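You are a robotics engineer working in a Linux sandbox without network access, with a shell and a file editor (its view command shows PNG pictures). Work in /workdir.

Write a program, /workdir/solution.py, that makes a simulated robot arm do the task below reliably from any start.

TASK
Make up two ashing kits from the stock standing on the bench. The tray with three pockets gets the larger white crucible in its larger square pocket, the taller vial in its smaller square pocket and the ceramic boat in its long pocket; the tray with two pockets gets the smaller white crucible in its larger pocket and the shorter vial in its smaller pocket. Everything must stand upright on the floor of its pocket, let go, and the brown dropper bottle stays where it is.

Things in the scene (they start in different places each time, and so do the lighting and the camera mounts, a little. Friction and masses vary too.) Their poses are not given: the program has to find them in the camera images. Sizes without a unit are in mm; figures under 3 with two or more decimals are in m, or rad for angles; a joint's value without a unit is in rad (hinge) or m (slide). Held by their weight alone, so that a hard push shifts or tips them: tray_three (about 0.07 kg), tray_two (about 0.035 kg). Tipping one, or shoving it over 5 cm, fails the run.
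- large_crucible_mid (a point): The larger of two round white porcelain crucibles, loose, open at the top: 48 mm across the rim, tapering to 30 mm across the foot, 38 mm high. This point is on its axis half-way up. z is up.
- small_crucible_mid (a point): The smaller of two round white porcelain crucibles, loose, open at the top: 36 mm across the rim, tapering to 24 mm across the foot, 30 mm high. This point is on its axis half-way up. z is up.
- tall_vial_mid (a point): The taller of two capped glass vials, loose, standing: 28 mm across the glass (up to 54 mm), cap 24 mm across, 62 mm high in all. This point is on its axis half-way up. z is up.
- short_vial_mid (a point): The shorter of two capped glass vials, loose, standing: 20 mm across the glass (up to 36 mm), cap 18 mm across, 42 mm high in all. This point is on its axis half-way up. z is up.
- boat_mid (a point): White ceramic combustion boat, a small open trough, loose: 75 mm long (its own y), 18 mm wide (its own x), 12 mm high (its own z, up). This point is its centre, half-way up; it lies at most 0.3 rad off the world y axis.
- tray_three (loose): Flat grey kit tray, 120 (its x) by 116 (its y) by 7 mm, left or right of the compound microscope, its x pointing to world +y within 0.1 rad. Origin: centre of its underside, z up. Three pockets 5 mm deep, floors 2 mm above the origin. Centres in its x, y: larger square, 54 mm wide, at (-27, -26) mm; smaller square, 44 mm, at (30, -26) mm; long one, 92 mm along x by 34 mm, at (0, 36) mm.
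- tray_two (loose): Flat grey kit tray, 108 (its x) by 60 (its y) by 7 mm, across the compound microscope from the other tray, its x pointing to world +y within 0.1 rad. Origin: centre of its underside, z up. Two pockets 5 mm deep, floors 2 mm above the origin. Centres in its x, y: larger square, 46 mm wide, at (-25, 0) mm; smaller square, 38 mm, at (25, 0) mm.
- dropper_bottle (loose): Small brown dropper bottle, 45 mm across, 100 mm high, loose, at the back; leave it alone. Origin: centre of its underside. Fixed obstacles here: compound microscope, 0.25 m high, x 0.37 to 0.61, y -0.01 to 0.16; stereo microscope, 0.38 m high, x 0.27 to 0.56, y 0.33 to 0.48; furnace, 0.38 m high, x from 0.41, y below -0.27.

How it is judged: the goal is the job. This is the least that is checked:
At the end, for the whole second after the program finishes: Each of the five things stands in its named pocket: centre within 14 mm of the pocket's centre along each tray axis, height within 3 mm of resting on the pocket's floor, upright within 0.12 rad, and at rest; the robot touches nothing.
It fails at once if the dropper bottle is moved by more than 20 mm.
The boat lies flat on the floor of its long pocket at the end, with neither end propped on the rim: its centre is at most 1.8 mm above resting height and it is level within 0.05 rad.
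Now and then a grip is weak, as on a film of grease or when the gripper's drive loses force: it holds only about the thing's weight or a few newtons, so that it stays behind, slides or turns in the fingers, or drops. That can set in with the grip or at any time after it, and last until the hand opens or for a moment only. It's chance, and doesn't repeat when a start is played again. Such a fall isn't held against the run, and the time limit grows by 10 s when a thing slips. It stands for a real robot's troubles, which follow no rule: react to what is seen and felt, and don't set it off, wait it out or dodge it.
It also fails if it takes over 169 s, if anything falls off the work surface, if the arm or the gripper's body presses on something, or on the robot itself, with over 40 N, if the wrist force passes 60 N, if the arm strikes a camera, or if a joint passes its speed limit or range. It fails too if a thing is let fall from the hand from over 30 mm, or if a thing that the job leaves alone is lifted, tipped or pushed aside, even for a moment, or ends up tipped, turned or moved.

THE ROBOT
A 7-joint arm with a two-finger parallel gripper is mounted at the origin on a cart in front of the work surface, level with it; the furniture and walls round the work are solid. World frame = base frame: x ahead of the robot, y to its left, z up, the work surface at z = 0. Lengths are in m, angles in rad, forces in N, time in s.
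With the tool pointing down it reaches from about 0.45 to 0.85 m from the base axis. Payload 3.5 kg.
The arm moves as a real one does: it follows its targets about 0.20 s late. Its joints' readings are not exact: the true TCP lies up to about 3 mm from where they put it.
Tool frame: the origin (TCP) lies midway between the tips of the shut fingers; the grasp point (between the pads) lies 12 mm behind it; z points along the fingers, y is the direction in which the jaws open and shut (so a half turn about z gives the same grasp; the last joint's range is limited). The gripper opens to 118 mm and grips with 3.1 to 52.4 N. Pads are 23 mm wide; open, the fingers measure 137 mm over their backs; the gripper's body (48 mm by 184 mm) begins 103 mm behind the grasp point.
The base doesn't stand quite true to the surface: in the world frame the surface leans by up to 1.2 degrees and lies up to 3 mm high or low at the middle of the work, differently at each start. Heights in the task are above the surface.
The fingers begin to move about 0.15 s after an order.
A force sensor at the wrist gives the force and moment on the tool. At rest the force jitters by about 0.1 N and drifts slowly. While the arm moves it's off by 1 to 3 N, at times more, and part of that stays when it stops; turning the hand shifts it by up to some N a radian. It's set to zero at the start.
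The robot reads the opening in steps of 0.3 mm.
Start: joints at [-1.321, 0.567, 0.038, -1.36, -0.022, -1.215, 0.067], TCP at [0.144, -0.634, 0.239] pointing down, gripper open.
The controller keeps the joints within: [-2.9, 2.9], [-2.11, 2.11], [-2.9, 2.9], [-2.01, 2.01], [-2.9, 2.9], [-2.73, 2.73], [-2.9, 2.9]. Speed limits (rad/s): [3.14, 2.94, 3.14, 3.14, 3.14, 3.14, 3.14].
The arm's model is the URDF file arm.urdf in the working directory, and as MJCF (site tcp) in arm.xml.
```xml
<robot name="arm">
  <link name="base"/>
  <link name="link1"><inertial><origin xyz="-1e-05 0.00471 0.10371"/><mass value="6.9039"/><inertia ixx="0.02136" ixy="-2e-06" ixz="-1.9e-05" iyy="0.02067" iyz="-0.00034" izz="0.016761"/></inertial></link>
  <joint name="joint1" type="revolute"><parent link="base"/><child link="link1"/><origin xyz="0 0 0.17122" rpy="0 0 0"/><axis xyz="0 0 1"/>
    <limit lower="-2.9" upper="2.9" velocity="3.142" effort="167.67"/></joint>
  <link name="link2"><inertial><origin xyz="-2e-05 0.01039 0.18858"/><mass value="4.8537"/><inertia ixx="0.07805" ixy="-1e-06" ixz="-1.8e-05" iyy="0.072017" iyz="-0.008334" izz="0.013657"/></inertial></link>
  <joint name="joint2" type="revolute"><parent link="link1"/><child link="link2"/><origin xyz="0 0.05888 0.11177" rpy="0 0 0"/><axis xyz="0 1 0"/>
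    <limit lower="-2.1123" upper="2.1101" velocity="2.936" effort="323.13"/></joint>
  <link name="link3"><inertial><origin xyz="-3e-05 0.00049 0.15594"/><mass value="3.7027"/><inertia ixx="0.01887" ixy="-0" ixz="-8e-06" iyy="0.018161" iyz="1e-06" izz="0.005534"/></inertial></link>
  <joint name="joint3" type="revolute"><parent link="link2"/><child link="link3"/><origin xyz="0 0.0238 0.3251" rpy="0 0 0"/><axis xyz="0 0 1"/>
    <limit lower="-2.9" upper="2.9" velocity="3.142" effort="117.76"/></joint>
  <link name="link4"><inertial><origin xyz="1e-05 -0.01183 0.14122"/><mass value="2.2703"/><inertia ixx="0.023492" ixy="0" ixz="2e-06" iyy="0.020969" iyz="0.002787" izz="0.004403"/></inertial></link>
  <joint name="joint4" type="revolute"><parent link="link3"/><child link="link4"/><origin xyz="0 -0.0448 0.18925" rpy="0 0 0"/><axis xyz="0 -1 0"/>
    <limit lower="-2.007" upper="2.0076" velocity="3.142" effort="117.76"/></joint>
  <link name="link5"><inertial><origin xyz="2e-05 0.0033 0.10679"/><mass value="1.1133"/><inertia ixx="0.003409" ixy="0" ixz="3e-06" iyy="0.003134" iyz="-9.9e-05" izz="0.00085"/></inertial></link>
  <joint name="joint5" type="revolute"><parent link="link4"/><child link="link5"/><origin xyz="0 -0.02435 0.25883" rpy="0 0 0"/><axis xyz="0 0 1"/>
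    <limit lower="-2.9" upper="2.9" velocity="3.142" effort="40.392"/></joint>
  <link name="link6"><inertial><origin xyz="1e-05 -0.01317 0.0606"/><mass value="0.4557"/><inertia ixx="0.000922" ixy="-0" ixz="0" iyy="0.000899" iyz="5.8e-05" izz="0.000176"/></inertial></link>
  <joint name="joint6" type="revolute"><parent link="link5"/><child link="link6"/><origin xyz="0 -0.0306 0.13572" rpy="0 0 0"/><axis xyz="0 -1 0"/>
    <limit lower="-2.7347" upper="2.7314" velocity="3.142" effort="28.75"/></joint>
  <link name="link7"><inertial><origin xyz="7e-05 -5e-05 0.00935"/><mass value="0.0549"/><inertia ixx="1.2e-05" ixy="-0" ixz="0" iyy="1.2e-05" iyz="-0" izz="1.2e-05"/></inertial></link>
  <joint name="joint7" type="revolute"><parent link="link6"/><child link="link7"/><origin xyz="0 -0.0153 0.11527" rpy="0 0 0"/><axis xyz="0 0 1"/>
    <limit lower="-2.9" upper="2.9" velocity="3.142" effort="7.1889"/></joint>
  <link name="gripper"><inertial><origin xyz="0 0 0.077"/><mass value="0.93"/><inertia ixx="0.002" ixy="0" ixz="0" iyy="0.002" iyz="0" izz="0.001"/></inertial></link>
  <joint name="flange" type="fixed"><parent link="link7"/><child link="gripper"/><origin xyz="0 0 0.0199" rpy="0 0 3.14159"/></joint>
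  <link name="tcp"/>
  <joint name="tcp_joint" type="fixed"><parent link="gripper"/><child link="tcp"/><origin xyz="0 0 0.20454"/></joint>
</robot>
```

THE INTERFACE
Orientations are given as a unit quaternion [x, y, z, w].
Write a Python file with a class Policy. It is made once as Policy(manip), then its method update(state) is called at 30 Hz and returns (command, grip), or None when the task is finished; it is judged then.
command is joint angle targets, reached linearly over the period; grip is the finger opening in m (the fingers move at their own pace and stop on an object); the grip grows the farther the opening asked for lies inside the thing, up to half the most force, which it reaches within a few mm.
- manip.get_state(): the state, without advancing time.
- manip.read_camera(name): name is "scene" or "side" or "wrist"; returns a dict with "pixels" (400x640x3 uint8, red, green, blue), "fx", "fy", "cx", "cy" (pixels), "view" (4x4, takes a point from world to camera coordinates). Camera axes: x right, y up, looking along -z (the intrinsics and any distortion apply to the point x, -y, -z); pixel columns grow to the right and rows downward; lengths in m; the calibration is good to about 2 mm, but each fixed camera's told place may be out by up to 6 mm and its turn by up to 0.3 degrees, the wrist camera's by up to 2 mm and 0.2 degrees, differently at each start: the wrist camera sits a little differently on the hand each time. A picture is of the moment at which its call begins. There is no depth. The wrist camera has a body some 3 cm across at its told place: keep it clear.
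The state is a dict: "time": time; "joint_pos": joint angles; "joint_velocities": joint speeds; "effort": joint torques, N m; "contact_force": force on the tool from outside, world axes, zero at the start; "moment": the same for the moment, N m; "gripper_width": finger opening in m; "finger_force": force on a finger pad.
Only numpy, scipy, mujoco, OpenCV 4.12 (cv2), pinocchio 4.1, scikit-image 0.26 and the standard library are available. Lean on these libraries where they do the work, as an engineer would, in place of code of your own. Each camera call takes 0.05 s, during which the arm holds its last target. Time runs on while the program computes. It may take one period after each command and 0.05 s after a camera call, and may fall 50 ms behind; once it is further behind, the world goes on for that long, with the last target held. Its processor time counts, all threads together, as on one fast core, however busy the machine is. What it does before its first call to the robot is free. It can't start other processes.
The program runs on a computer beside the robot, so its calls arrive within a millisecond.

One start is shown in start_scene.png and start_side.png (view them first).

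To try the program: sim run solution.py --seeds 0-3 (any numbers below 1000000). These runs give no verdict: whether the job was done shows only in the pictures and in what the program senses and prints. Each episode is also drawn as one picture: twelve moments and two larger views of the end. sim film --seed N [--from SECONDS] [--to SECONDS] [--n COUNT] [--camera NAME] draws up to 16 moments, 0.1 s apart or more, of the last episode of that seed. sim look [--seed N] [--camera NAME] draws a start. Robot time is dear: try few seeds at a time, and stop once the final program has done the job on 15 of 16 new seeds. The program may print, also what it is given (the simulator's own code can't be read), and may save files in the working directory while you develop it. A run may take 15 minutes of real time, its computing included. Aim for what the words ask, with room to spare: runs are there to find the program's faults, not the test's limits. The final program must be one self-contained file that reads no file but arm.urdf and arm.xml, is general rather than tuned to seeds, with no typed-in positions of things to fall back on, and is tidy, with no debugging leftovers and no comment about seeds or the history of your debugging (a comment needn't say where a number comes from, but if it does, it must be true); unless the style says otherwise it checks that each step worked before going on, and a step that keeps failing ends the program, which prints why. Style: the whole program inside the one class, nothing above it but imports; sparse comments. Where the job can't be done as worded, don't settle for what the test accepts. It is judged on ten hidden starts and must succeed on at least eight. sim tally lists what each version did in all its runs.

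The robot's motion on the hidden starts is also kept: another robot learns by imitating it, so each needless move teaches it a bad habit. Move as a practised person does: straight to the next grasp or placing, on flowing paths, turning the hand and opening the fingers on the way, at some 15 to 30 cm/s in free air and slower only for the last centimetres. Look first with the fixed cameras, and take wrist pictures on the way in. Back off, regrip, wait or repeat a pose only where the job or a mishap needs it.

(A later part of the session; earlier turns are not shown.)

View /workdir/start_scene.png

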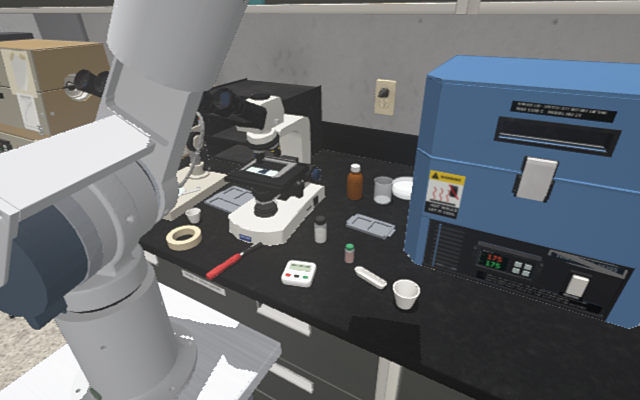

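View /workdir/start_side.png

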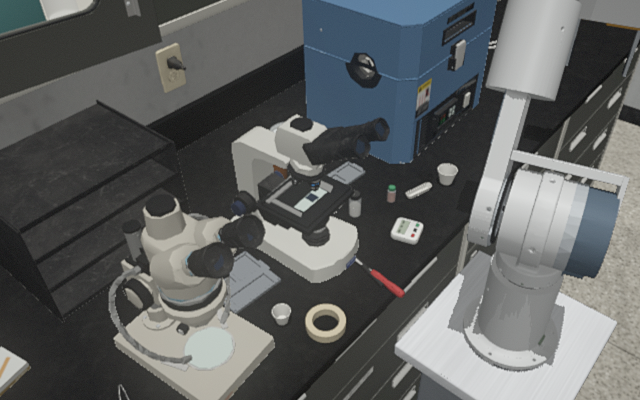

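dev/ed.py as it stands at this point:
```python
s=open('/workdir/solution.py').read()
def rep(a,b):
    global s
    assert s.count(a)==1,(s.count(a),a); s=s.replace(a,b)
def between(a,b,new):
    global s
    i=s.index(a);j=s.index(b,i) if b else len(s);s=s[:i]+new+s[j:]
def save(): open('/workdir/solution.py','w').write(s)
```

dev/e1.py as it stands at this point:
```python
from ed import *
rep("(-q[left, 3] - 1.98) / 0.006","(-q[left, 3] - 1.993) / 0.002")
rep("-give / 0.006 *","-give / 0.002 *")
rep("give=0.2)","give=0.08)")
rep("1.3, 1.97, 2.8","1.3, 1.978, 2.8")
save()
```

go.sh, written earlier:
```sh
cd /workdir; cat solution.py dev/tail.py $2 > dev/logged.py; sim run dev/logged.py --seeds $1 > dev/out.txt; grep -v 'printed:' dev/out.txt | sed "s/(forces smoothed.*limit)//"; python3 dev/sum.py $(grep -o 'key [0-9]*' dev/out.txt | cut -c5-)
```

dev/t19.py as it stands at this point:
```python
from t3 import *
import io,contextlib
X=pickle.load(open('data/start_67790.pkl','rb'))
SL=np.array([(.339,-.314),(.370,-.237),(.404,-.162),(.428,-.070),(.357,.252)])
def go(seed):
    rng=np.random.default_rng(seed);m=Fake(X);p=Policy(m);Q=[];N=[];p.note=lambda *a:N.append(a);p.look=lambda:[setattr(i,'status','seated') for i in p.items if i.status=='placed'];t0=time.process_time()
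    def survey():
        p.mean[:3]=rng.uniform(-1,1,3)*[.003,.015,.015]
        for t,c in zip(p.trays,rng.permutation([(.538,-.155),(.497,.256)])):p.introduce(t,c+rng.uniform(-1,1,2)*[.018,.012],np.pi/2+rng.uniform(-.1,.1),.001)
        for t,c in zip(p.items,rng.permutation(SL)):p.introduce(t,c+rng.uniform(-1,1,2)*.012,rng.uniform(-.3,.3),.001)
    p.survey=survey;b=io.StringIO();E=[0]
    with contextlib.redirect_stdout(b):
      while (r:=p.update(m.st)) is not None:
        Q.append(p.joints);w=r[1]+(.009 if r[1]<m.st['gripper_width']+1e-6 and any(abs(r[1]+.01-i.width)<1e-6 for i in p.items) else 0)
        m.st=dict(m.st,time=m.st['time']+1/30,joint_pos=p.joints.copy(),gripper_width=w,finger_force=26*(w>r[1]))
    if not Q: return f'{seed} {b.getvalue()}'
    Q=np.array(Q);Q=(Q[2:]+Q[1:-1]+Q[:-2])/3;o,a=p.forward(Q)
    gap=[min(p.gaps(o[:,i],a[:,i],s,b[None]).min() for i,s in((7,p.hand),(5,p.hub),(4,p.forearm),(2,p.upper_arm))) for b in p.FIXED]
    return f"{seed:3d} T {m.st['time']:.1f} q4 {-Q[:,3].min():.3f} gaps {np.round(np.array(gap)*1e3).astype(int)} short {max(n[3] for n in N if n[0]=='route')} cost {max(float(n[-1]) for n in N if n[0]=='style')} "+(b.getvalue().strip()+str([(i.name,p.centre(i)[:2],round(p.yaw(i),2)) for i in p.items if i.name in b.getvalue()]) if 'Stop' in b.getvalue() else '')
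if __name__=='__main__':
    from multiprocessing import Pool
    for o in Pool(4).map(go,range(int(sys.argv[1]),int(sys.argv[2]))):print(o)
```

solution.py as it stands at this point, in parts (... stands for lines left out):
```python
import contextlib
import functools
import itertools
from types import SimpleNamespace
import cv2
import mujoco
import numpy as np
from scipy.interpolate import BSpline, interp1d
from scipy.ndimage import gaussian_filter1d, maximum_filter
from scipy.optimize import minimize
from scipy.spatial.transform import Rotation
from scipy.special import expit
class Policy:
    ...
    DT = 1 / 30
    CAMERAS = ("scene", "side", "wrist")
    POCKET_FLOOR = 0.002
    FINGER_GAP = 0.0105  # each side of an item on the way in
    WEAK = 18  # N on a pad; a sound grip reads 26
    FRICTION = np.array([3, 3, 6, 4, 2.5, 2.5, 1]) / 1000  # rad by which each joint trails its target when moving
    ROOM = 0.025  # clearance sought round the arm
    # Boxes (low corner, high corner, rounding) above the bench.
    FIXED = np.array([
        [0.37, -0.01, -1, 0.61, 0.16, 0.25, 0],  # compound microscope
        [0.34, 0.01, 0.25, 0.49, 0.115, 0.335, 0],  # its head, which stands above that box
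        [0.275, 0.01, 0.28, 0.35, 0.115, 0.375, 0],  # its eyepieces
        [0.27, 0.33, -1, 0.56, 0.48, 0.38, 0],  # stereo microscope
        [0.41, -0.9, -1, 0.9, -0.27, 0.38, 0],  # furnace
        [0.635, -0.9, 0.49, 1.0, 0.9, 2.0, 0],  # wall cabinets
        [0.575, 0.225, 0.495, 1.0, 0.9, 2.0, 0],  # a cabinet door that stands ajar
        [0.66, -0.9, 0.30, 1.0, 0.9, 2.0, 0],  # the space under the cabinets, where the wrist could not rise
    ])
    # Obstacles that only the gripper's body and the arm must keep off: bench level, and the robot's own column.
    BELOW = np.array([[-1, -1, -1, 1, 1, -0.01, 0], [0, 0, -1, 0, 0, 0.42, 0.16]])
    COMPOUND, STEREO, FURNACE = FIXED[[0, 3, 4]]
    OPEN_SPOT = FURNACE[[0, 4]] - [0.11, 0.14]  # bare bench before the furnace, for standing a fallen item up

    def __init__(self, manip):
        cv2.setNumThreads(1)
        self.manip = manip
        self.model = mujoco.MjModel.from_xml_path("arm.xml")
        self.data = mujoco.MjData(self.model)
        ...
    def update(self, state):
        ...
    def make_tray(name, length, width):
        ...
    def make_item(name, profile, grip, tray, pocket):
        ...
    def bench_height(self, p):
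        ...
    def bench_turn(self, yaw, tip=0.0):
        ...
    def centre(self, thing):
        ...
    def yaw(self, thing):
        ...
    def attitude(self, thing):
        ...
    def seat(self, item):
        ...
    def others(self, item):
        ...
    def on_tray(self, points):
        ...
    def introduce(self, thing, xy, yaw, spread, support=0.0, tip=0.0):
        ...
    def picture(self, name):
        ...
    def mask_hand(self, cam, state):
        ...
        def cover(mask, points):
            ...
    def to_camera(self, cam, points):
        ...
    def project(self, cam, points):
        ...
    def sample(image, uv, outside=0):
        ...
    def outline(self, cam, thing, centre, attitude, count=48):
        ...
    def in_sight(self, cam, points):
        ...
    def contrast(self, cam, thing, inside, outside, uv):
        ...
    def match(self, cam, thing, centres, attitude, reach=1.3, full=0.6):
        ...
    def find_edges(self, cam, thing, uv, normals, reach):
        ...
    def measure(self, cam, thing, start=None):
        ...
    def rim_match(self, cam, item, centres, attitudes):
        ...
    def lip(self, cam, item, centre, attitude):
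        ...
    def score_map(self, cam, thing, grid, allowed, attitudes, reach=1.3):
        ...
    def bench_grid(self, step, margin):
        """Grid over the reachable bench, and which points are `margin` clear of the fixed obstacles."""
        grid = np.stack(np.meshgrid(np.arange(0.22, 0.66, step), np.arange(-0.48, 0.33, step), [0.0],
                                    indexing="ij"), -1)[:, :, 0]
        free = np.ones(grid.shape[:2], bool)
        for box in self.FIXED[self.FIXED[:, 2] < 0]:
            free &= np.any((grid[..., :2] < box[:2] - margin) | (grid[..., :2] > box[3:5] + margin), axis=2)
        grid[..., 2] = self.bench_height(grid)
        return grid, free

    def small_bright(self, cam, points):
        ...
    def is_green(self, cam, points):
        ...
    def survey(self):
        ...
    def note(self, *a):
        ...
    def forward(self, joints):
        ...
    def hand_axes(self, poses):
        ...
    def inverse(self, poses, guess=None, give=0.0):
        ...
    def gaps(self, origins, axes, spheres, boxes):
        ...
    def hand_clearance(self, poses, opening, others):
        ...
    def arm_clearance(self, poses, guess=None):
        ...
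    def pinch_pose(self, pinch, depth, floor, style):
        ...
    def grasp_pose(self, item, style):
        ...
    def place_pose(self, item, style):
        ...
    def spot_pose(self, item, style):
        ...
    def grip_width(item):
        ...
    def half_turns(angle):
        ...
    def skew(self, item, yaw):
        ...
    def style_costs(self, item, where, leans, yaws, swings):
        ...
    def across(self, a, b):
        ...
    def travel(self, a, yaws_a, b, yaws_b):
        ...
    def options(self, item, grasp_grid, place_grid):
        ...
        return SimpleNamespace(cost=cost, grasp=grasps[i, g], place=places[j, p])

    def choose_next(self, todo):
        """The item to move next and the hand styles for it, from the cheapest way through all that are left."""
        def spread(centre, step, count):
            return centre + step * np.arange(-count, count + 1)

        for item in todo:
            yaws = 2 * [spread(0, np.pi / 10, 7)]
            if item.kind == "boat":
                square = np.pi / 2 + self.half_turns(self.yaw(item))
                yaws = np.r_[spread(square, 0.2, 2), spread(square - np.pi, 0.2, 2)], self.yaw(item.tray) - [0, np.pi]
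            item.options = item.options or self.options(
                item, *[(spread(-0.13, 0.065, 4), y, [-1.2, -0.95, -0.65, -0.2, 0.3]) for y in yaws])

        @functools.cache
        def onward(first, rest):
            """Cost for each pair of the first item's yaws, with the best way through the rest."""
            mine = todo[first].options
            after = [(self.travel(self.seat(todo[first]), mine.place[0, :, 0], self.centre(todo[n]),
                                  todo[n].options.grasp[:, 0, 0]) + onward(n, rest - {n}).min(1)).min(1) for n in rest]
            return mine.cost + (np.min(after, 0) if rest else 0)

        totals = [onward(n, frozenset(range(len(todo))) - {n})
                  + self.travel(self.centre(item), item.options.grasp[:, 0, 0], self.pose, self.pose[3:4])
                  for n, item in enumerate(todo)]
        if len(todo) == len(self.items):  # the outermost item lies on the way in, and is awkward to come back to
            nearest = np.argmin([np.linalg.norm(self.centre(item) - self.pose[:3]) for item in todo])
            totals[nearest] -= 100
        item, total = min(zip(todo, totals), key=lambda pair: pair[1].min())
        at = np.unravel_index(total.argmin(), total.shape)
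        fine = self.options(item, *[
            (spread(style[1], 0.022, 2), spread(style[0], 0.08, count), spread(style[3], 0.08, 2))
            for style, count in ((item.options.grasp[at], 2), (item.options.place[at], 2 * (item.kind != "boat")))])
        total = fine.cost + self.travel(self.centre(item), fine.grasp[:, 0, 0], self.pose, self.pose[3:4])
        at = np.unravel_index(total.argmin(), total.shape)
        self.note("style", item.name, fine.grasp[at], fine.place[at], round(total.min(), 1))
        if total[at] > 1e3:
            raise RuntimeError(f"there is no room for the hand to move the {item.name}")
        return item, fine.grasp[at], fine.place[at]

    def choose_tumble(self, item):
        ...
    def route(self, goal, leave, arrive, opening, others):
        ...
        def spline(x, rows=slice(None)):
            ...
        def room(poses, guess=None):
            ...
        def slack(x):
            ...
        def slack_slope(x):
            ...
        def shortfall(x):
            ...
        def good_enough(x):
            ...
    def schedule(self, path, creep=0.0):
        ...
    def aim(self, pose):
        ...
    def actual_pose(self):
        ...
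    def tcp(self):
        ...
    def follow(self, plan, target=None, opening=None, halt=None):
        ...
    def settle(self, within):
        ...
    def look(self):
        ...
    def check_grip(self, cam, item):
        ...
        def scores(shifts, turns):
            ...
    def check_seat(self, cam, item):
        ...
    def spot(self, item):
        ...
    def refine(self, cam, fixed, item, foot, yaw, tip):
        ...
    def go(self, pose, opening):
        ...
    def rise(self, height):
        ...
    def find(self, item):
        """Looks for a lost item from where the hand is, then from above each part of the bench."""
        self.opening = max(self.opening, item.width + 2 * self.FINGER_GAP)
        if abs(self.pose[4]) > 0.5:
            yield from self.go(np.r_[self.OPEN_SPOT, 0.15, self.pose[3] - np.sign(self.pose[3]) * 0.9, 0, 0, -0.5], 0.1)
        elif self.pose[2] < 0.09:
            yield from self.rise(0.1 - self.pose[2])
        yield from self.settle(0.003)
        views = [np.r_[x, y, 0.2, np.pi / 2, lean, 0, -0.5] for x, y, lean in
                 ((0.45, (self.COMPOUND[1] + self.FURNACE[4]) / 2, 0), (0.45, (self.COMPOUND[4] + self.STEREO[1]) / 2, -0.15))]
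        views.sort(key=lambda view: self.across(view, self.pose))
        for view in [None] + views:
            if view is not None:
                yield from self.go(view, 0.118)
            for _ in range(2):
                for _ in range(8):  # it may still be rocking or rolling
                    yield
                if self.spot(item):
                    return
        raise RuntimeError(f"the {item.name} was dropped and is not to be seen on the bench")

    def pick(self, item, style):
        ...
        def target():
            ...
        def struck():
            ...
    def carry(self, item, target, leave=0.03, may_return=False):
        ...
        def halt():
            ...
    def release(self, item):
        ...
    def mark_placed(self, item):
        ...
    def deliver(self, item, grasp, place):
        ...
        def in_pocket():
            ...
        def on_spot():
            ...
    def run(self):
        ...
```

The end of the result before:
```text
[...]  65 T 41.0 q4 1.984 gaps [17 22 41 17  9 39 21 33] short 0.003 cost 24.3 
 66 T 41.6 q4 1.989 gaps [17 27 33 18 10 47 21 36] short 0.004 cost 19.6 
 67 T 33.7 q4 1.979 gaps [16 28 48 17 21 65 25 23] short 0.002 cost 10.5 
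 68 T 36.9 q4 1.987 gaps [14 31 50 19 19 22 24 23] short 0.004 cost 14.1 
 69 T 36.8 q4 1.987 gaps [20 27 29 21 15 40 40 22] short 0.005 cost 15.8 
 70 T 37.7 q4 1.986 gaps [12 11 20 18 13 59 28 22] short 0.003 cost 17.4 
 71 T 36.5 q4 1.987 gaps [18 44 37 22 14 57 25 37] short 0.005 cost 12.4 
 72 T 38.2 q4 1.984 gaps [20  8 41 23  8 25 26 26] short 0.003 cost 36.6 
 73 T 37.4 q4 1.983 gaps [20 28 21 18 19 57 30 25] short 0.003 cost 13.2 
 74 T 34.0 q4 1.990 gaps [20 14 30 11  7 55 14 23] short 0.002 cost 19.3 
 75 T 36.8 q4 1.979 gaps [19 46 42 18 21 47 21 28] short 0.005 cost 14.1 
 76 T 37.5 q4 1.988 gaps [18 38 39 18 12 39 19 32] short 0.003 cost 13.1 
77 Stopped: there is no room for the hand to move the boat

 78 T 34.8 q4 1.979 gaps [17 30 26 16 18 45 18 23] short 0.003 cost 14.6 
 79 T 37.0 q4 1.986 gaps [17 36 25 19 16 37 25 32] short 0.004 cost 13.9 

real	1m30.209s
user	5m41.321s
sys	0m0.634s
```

```bash
cd /workdir && export OMP_NUM_THREADS=1; cat > dev/e1.py <<'E'
from ed import *
rep("spread(square, 0.2, 2), spread(square - np.pi, 0.2, 2)","spread(square, 0.2, 5), spread(square - np.pi, 0.2, 5)")
rep("[0.41, -0.9, -1, 0.9, -0.27, 0.38, 0],  # furnace","[0.43, -0.9, -1, 0.9, -0.29, 0.38, 0.02],  # furnace, whose corners are cut off")
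rep("- [0.11, 0.14]","- [0.13, 0.12]")
rep('''            free &= np.any((grid[..., :2] < box[:2] - margin) | (grid[..., :2] > box[3:5] + margin), axis=2)''','''            free &= np.maximum(box[:2] - grid[..., :2], grid[..., :2] - box[3:5]).max(2) > margin + box[6]''')
rep("self.FURNACE[4]) / 2","self.FURNACE[4] + 0.02) / 2")
save()
E
python3 dev/e1.py; sed -i "s/cost {max(float(n\[-1\]) for n in N if n\[0\]=='style')} /cost {max((float(n[-1]),n[1],n[2].round(2).tolist()) for n in N if n[0]=='style')} /" dev/t19.py; python3 dev/t19.py 0 200 > /tmp/mc.txt; grep -c Stop /tmp/mc.txt; grep Stop /tmp/mc.txt; sed 's/[][(),]/ /g' /tmp/mc.txt | awk '{m=99;for(i=7;i<=13;i++)if($i<m)m=$i; if(m<6||$18>30||$16>0.008)print}'
```

```text
2
 29 T 28.0 q4 1.985 gaps [15 28 49 14 23 64 32 65] short 0.003 cost (1020.9, 'tall vial', [-0.31, 0.02, 0.0, -0.79]) Stopped: there is no room for the hand to move the tall vial[('tall vial', array([ 0.359, -0.226]), np.float64(0.27))]
177 T 13.7 q4 1.978 gaps [ 25  18  55 133  10  54 115  26] short 0.001 cost (1022.4, 'tall vial', [1.18, -0.02, 0.0, -0.57]) Stopped: there is no room for the hand to move the tall vial[('tall vial', array([ 0.408, -0.172]), np.float64(0.12))]
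  3 T 40.7 q4 1.989 gaps  16 24 32 20  4 25 23 30  short 0.003 cost  24.7  'boat'   -1.71  -0.24  0.0  -0.87   
  6 T 38.4 q4 1.990 gaps  19 14 12 21 11 39 25 24  short 0.003 cost  33.7  'boat'   0.65  -0.26  0.0  -0.49   
 12 T 34.4 q4 1.980 gaps  18 21 38 17  8 25 29 26  short 0.003 cost  37.3  'boat'   0.94  -0.24  0.0  -0.49   
 13 T 36.4 q4 1.981 gaps  10 28 37  5 22 50 21 35  short 0.002 cost  17.3  'boat'   1.49  -0.28  0.0  -0.49   
 16 T 34.6 q4 1.982 gaps  15 21 61 18  7 51 24 26  short 0.003 cost  41.2  'boat'   0.93  -0.24  0.0  -0.49   
 18 T 36.7 q4 1.986 gaps  17 33 29 19  0 27 22 30  short 0.006 cost  32.0  'boat'   -1.85  -0.24  0.0  -0.79   
 22 T 37.2 q4 1.983 gaps  21 43 52  4  6 44  6 30  short 0.003 cost  56.0  'boat'   0.78  -0.26  0.0  -0.49   
 29 T 28.0 q4 1.985 gaps  15 28 49 14 23 64 32 65  short 0.003 cost  1020.9  'tall vial'   -0.31  0.02  0.0  -0.79   Stopped: there is no room for the hand to move the tall vial  'tall vial'  array   0.359  -0.226    np.float64 0.27   
 35 T 38.3 q4 1.992 gaps  17 29  2 19  0 53 23 28  short 0.004 cost  45.6  'boat'   -0.57  -0.2  0.0  -0.95   
 36 T 34.5 q4 1.990 gaps  19 20 20 18 10 50 26 25  short 0.003 cost  39.1  'boat'   0.71  -0.24  0.0  -0.81   
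 37 T 33.7 q4 1.993 gaps  14 18 30 19  0 26 38 23  short 0.004 cost  22.9  'boat'   -1.75  -0.22  0.0  -0.79   
 45 T 34.5 q4 1.987 gaps  20 15 20 19  9 38 19 26  short 0.003 cost  42.0  'boat'   0.69  -0.24  0.0  -0.81   
 50 T 42.0 q4 1.988 gaps  19 24 29 16  7 38 17 32  short 0.003 cost  36.1  'boat'   0.86  -0.24  0.0  -0.49   
 55 T 33.8 q4 1.988 gaps  19 39 36 16 10 32 21 24  short 0.004 cost  39.1  'boat'   0.82  -0.24  0.0  -0.49   
 58 T 33.9 q4 1.992 gaps  16 18 10  0 13 37 27 22  short 0.004 cost  18.8  'short vial'   -1.88  -0.28  0.0  -1.2   
 63 T 41.0 q4 1.993 gaps  16 47 -4 17  6 28 24 31  short 0.005 cost  31.7  'boat'   -1.6  -0.15  0.0  -1.03   
 64 T 37.8 q4 1.992 gaps  -1 22 12 18  0 33 21 23  short 0.004 cost  47.7  'boat'   -1.62  -0.28  0.0  -1.03   
 72 T 37.8 q4 1.982 gaps  20 37 32 23  9 24 26 24  short 0.003 cost  34.3  'boat'   0.88  -0.22  0.0  -0.49   
 77 T 33.8 q4 1.983 gaps  17 17 22 17  6 51 19 23  short 0.003 cost  42.2  'boat'   0.71  -0.24  0.0  -0.81   
 81 T 39.8 q4 1.994 gaps  17 40 -5 21  3 24 22 27  short 0.003 cost  39.2  'boat'   -0.64  -0.22  0.0  -0.95   
 86 T 40.1 q4 1.995 gaps  20 43 -6 17  4 25 24 28  short 0.003 cost  59.7  'boat'   -0.35  -0.2  0.0  -0.95   
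 91 T 41.7 q4 1.979 gaps  17 22 25 17  9 24 15 19  short 0.006 cost  46.5  'boat'   0.86  -0.26  0.0  -0.49   
 97 T 32.6 q4 1.993 gaps  21 27  0 19  0 44 48 26  short 0.003 cost  43.5  'boat'   -0.52  -0.13  0.0  -0.95   
 98 T 37.8 q4 1.990 gaps  12 17 22 23  7 36 33 23  short 0.003 cost  42.3  'boat'   0.64  -0.24  0.0  -0.81   
103 T 36.8 q4 1.985 gaps   9 32 36 17 15 28 22 23  short 0.003 cost  34.8  'boat'   0.71  -0.24  0.0  -0.36   
104 T 41.3 q4 1.983 gaps  16 24 24 19 13 25 22 27  short 0.003 cost  41.1  'boat'   0.58  -0.26  0.0  -0.65   
105 T 33.8 q4 1.987 gaps  18 16 25 14 12 44 15 25  short 0.004 cost  32.4  'boat'   0.82  -0.24  0.0  -0.49   
108 T 38.0 q4 1.988 gaps  18 23 28 23  8 26 24 24  short 0.005 cost  42.5  'boat'   0.77  -0.24  0.0  -0.49   
109 T 37.8 q4 1.991 gaps   7 23 37 16  2 37 19 31  short 0.004 cost  38.5  'boat'   -1.82  -0.28  0.0  -0.79   
111 T 41.2 q4 1.986 gaps   5 24 35 21 11 29 23 24  short 0.003 cost  27.5  'boat'   1.74  -0.22  0.0  -0.36   
114 T 34.7 q4 1.985 gaps  19 17 37 19 10 53 24 22  short 0.002 cost  35.7  'boat'   0.86  -0.24  0.0  -0.36   
116 T 37.1 q4 1.992 gaps  16 23  7 12  5 49 24 29  short 0.003 cost  30.0  'boat'   -1.67  -0.15  0.0  -0.95   
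118 T 37.7 q4 1.990 gaps  16 24 31 19  4 25 18 31  short 0.004 cost  25.5  'boat'   -1.75  -0.17  0.0  -0.87   
126 T 34.2 q4 1.985 gaps  18 16 16 19 10 24 18 23  short 0.004 cost  35.0  'boat'   0.82  -0.24  0.0  -0.49   
128 T 36.8 q4 1.987 gaps  16 31 26 20 10 27 23 29  short 0.003 cost  42.6  'boat'   0.82  -0.24  0.0  -0.36   
140 T 34.1 q4 1.991 gaps  17 12 34 19  9 54 31 23  short 0.005 cost  41.1  'boat'   0.66  -0.26  0.0  -0.49   
145 T 36.7 q4 1.982 gaps  15 13 43 19  7 25 17 23  short 0.011 cost  60.2  'boat'   0.7  -0.26  0.0  -0.49   
146 T 41.5 q4 1.990 gaps  21 24 33 19  4 23 22 32  short 0.005 cost  16.8  'short vial'   1.57  0.06  0.0  -0.65   
147 T 36.9 q4 1.990 gaps  15 37 42 20  9 46 16 29  short 0.003 cost  38.4  'boat'   0.8  -0.24  0.0  -0.49   
154 T 39.5 q4 1.984 gaps  18 17 29 16 12 47 18 23  short 0.004 cost  34.2  'boat'   0.59  -0.26  0.0  -0.57   
155 T 34.1 q4 1.988 gaps  17 12 19 15 13 41 19 26  short 0.004 cost  34.7  'boat'   0.7  -0.24  0.0  -0.28   
156 T 41.2 q4 1.984 gaps  15 19 25 18  9 24 25 33  short 0.003 cost  55.2  'boat'   0.66  -0.26  0.0  -0.49   
158 T 34.7 q4 1.990 gaps  17 44 37 21  0 43 24 22  short 0.003 cost  22.8  'boat'   -1.58  -0.04  0.0  -0.65   
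159 T 36.6 q4 1.986 gaps  14 35 39  5 11 33  9 16  short 0.004 cost  15.6  'large crucible'   0.23  -0.2  0.0  -0.81   
168 T 36.3 q4 1.979 gaps  17 39 43 21 10 25 22 27  short 0.003 cost  39.1  'boat'   0.85  -0.24  0.0  -0.49   
169 T 40.2 q4 1.986 gaps  20 23 39 18  5 30 22 26  short 0.003 cost  43.1  'boat'   0.92  -0.24  0.0  -0.49   
170 T 41.0 q4 1.987 gaps  15 31 11 17  9 57 24 40  short 0.003 cost  39.6  'boat'   0.79  -0.28  0.0  -0.49   
171 T 42.9 q4 1.980 gaps  19 18 20 12  5 32 15 15  short 0.008 cost  41.3  'boat'   0.67  -0.24  0.0  -0.81   
175 T 38.5 q4 1.978 gaps  18 20 48 19 12 41 25 25  short 0.003 cost  38.5  'boat'   0.81  -0.24  0.0  -0.49   
177 T 13.7 q4 1.978 gaps   25  18  55 133  10  54 115  26  short 0.001 cost  1022.4  'tall vial'   1.18  -0.02  0.0  -0.57   Stopped: there is no room for the hand to move the tall vial  'tall vial'  array   0.408  -0.172    np.float64 0.12   
181 T 39.4 q4 1.986 gaps  17 18 45 16  7 35 21 24  short 0.003 cost  53.0  'boat'   0.82  -0.24  0.0  -0.49   
188 T 37.6 q4 1.986 gaps  15 21 20 16  7 25 24 22  short 0.003 cost  45.9  'boat'   0.75  -0.24  0.0  -0.65   
192 T 37.2 q4 1.978 gaps  17 38 39 22 10 44 24 30  short 0.003 cost  49.1  'boat'   0.69  -0.26  0.0  -0.49   
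195 T 37.6 q4 1.992 gaps  12 27 35 17  3 23 18 29  short 0.003 cost  28.5  'boat'   -1.63  -0.24  0.0  -0.87
```

```bash
cd /workdir && export OMP_NUM_THREADS=1; cat > dev/e1.py <<'E'
from ed import *
rep('''        for item in todo:
            yaws = 2 *''','''        stale = [item for item in todo if item.options]
        for item in todo:
            yaws = 2 *''')
rep('''        at = np.unravel_index(total.argmin(), total.shape)
        fine = self''','''        at = np.unravel_index(total.argmin(), total.shape)
        expected = item.options.cost[at]
        fine = self''')
rep('''        self.note("style"''','''        if fine.cost[at] > expected + 8 and any(item is other for other in stale):  # its neighbours have changed
            item.options = None
            return self.choose_next(todo, item)
        self.note("style"''')
rep("return self.choose_next(todo, item)","return self.choose_next([item])")
save()
E
python3 dev/e1.py; python3 dev/t19.py 29 30;  python3 dev/t19.py 177 178; cat > dev/skew.py <<'E'

Logged = Policy
class Policy(Logged):
    def choose_next(s, todo):
        item, g, q = super().choose_next(todo)
        if item.kind == 'boat':
            for d in (0.85, -0.85, 0.7, -0.7):
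                G, c = s.style_costs(item, s.grasp_pose, [g[1]], [g[0] - s.skew(item, g[0]) + d], [-1.2, -1, -.8, -.5, 0])
                if c.min() < 45: s.note('event forced', G[0, 0], c.min()); return item, G[0, 0], q
        return item, g, q
E
bash dev/go.sh 13,2,14 dev/skew.py
```

```text
 29 T 35.5 q4 1.985 gaps [15 28 47 14 20 40 32 26] short 0.003 cost (13.5, 'small crucible', [1.72, -0.17, 0.0, -1.03]) 
177 T 34.9 q4 1.990 gaps [19 18 32 20 10 53 24 23] short 0.004 cost (40.3, 'boat', [0.77, -0.26, 0.0, -0.49]) 
seed 13: stopped at 20.26 s: the force at the wrist passed 60 N (20.26 s, 1.34 s of it while the program computed)
  peaks : {'wrist_N': 85.12, 'joint_speed': 0.54}
seed 2: ran (35.59 s, 1.09 s of it while the program computed)
  peaks : {'wrist_N': 14.18, 'joint_speed': 0.54}
    key 55990
seed 14: ran (39.49 s, 2.23 s of it while the program computed)
  peaks : {'wrist_N': 18.45, 'joint_speed': 0.55}
    Stopped: there is no clear path for the hand
    key 49635
seed 2 drawn, picture: /workdir/pics/film_43_2.png
seed 13 drawn, picture: /workdir/pics/film_43_13.png
seed 14 drawn, picture: /workdir/pics/film_43_14.png
3 run
== 55990
  6.71 placed tall vial False [ 0.0002 -0.0001 -0.0028] | F 12 pickF 5 minff 26.2 dw 0.0 0.93/0.93 0.9/0.9 0.94/0.94 0.9/0.92
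  6.88 event forced [ 0.4819 -0.043   0.     -0.8   ] 28.333233594236564
 10.67 event skew 0.02 0.0 0.86
 11.60 placed boat False [-0.0001 -0.0001 -0.0005] | F 15 pickF 2 minff 26.1 dw 0.0 1.0/1.0 0.88/0.88
 18.19 placed small crucible False [-0.0001  0.0002 -0.0005] | F 8 pickF 5 minff 26.2 dw 0.0 1.0/1.0 0.84/0.84 0.93/0.93 0.99/0.99 0.51/0.51 1.0/1.0 0.79/0.79 0.98/0.98
 25.17 placed large crucible False [-0.0002 -0.0002  0.0006] | F 10 pickF 6 minff 26.2 dw 0.0 1.0/1.0 0.72/0.72 0.9/0.9 0.92/0.92 0.78/0.8 1.0/1.0 0.66/0.66 0.58/0.58
 32.79 placed short vial False [-0.0001 -0.0001  0.0001] | F 9 pickF 2 minff 26.2 dw 0.0 0.79/0.84 0.77/0.84 0.77/0.85 0.78/0.88 0.65/0.92(0.016,0.06) 0.8/0.94 0.69/0.91(0.008,0.0) 0.64/0.89(0.008,0.0)
   seats tall vial: n1 first0.96 min0.96 [0.1 0.8] boat: n1 first0.92 min0.92 [0. 0.] small crucible: n1 first0.97 min0.97 [0. 0.] large crucible: n1 first0.88 min0.88 [0. 0.] short vial: n1 first0.95 min0.95 [-0.9  0.1]
== 49635
  8.15 placed large crucible False [ 0.0001 -0.0001  0.0002] | F 9 pickF 5 minff 26.2 dw 0.0 1.0/1.0 0.82/0.82 0.97/0.97 0.79/0.79 0.51/0.63 0.82/0.85 -0.01/0.18 0.99/0.99
  8.32 event forced [ 2.2166 -0.217   0.      0.    ] 34.40011990890671
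 17.40 placed boat False [ 0.0001 -0.     -0.0008] | F 7 pickF 2 minff 26.2 dw 0.0 1.0/1.0 0.8/0.8 0.8/0.8 0.62/0.66 0.58/0.75 0.67/0.67 0.91/0.91 0.74/0.74
 24.55 placed short vial False [ 0.     -0.0001 -0.0003] | F 12 pickF 6 minff 26.2 dw 0.0 0.93/0.94 0.83/0.84 0.79/0.81 0.75/0.79 0.86/0.86 0.9/0.9 0.95/0.95 0.86/0.86
 30.11 placed small crucible False [ 0.0017 -0.0004  0.0048] | F 20 pickF 2 minff 4.0 dw 1.2 1.0/1.0 1.0/1.0 0.77/0.77
 30.11 event down True [ 0.5423 -0.1875  0.0277]
 37.11 placed tall vial False [-0.0006 -0.0001  0.0011] | F 7 pickF 3 minff 26.2 dw 0.0 0.88/0.88 0.87/0.88 0.78/0.78 0.78/0.78 0.96/0.96 0.92/0.92 0.99/0.99 0.98/0.98
   seats large crucible: n1 first0.8 min0.8 [0. 0.] boat: n1 first0.93 min0.93 [0. 0.] short vial: n1 first0.89 min0.89 [ 0.  -0.9] small crucible: n1 first0.77 min0.77 [ 3.3 -1. ]
```

```bash
cd /workdir && grep -E 'event|placed|style|route|gripped' data/run_29600.txt | cut -c1-160; tail -12 data/run_49635.txt | cut -c1-170; sim film --seed 13 --from 18.7 --to 20.26 --n 8 --camera wrist
```

View /workdir/pics/film_43_13.png

```text
  0.54 style large crucible [ 0.2342 -0.26    0.     -0.65  ] [-1.0966 -0.26    0.     -0.49  ] 7.5
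  0.54 route 0 0.238 -0.005 [0.0297 0.0308 0.0426] [0.1537 0.0297]
  3.31 gripped large crucible 0.046028000000000006 26.362435995498572
  3.39 route 0 0.109 0.002 [0.0249 0.0304 0.0225] [0.0294 0.0418]
  3.66 placed large crucible False [-0.2176 -0.1289 -0.0004] 0.046339000000000005 7.38893827596371
  3.66 event weak True [ 0.3453 -0.3211  0.0271]
  3.66 route 0 0.078 -0.004 [0.0293 0.03   0.0408] [0.0293 0.0294]
  7.08 placed large crucible False [ 0.      0.     -0.0055] 0.045717 26.259222184380633
  7.08 event down True [ 0.3469 -0.3211  0.02  ]
  7.24 route 0 0.1 -0.004 [0.0294 0.03   0.0416] [0.0294 0.0298]
  8.79 event found large crucible 0.974 [ 0.343 -0.322  0.021] 0.0 0.0 0
  8.79 event found large crucible 0.4 [ 0.526 -0.212  0.025] 7.749 0.005 1.338
  8.79 event found large crucible 0.399 [ 0.492 -0.156  0.026] 1.392 0.005 1.338
  8.79 event found large crucible 0.304 [ 0.527 -0.205  0.025] 4.592 0.005 1.338
  8.84 style large crucible [ 0.2342 -0.26    0.     -0.65  ] [-1.0966 -0.26    0.     -0.49  ] 4.0
  8.84 route 0 0.1 -0.005 [0.0296 0.0306 0.0441] [0.0298 0.0296]
 10.16 gripped large crucible 0.046028000000000006 26.361795088778877
 10.25 route 0 0.109 0.002 [0.0249 0.0306 0.0226] [0.0297 0.0416]
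 34.67 look ['tray_two']
 35.12 grip 0.96 0.96 0.002 0.0
 35.12 look ['tray_three', 'tray_two', 'small crucible']
 35.54 grip 0.92 0.92 0.002 0.0
 35.54 look ['tray_three']
 35.96 grip 0.99 0.99 0.004 0.0
 35.96 look ['tray_three']
 36.38 grip 0.98 0.98 0.002 0.0
 36.38 look ['tray_three']
 37.11 placed tall vial False [-0.0006 -0.0001  0.0011] 0.027057 26.200009943568148
 37.27 style small crucible [ 1.805  0.044  0.    -0.36 ] [ 1.805  0.044  0.    -0.36 ] 4.5
 38.04 route 0.33 0.33 0.046 [-0.0134 -0.0205  0.2991] [0.0212 0.0327]
picture: /workdir/pics/part_6_13.png
```

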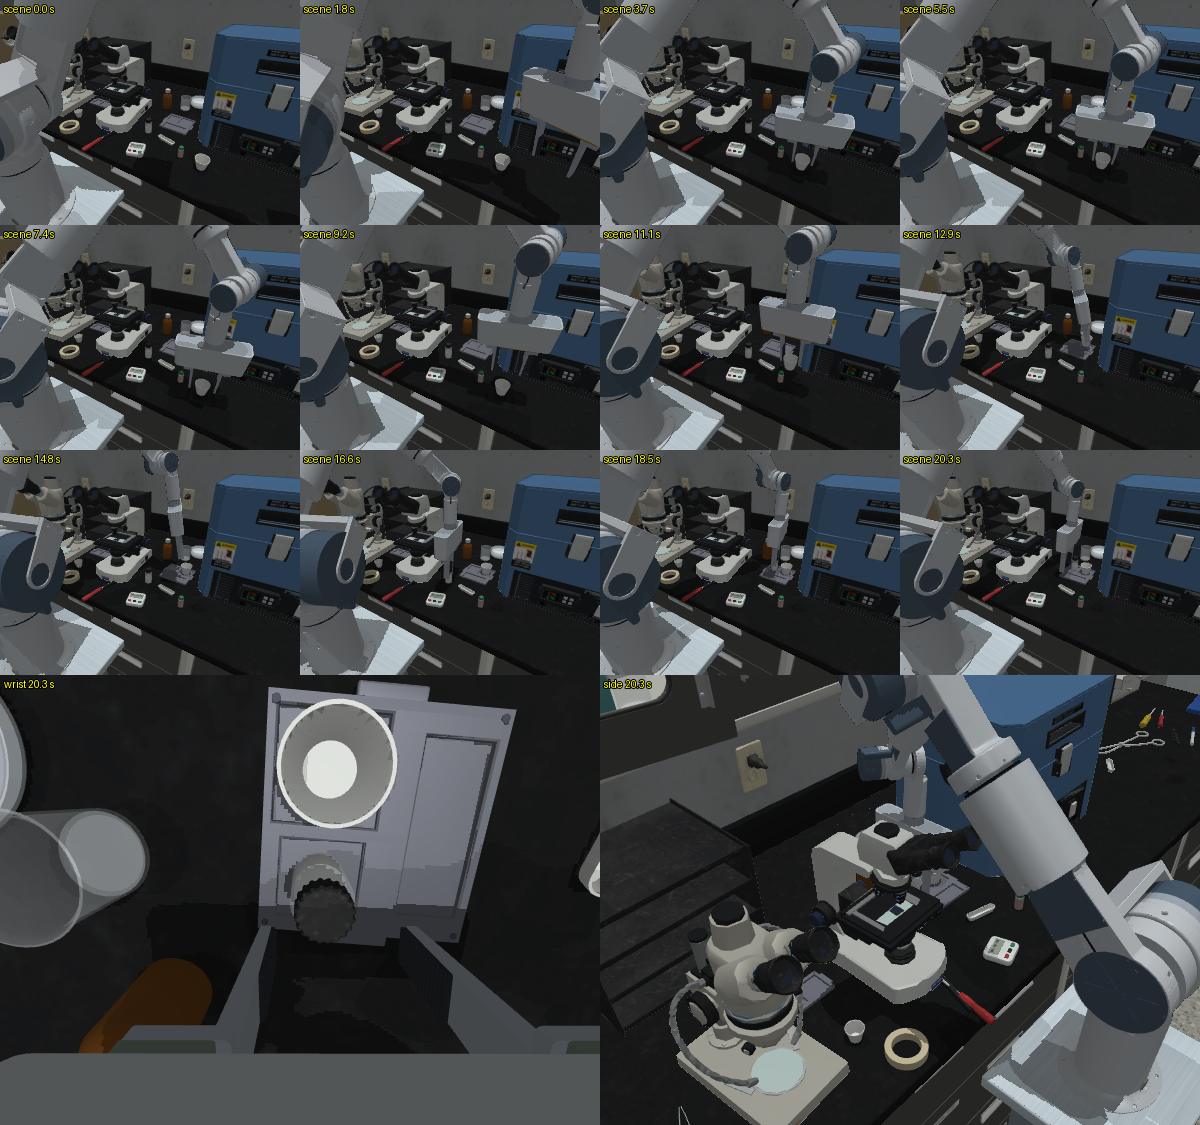

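View /workdir/pics/part_6_13.png

```bash
cd /workdir && sim film --seed 13 --from 19.7 --to 20.26 --n 4 --camera scene; sim film --seed 13 --from 20.25 --to 20.26 --n 1 --camera side
```

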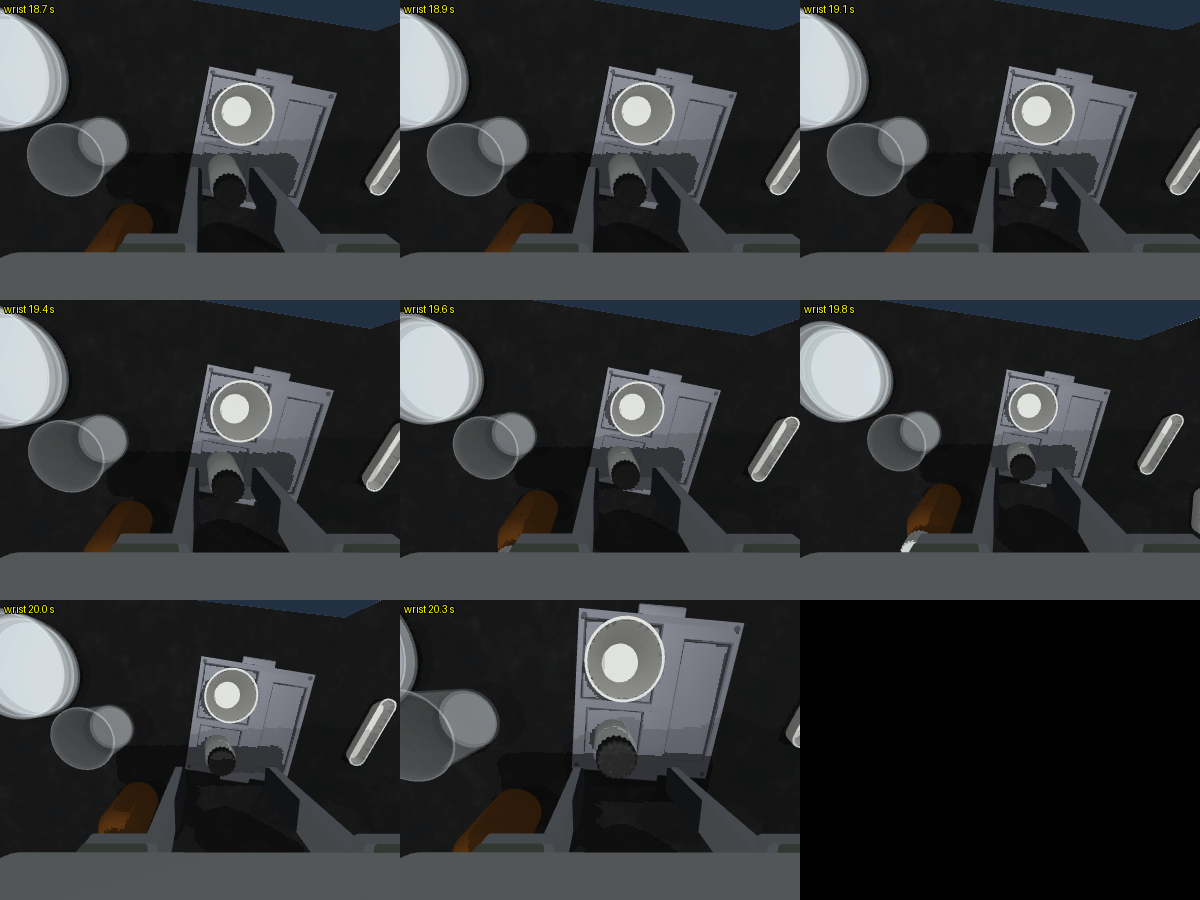

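```text
picture: /workdir/pics/part_7_13.png
picture: /workdir/pics/part_8_13.png
```

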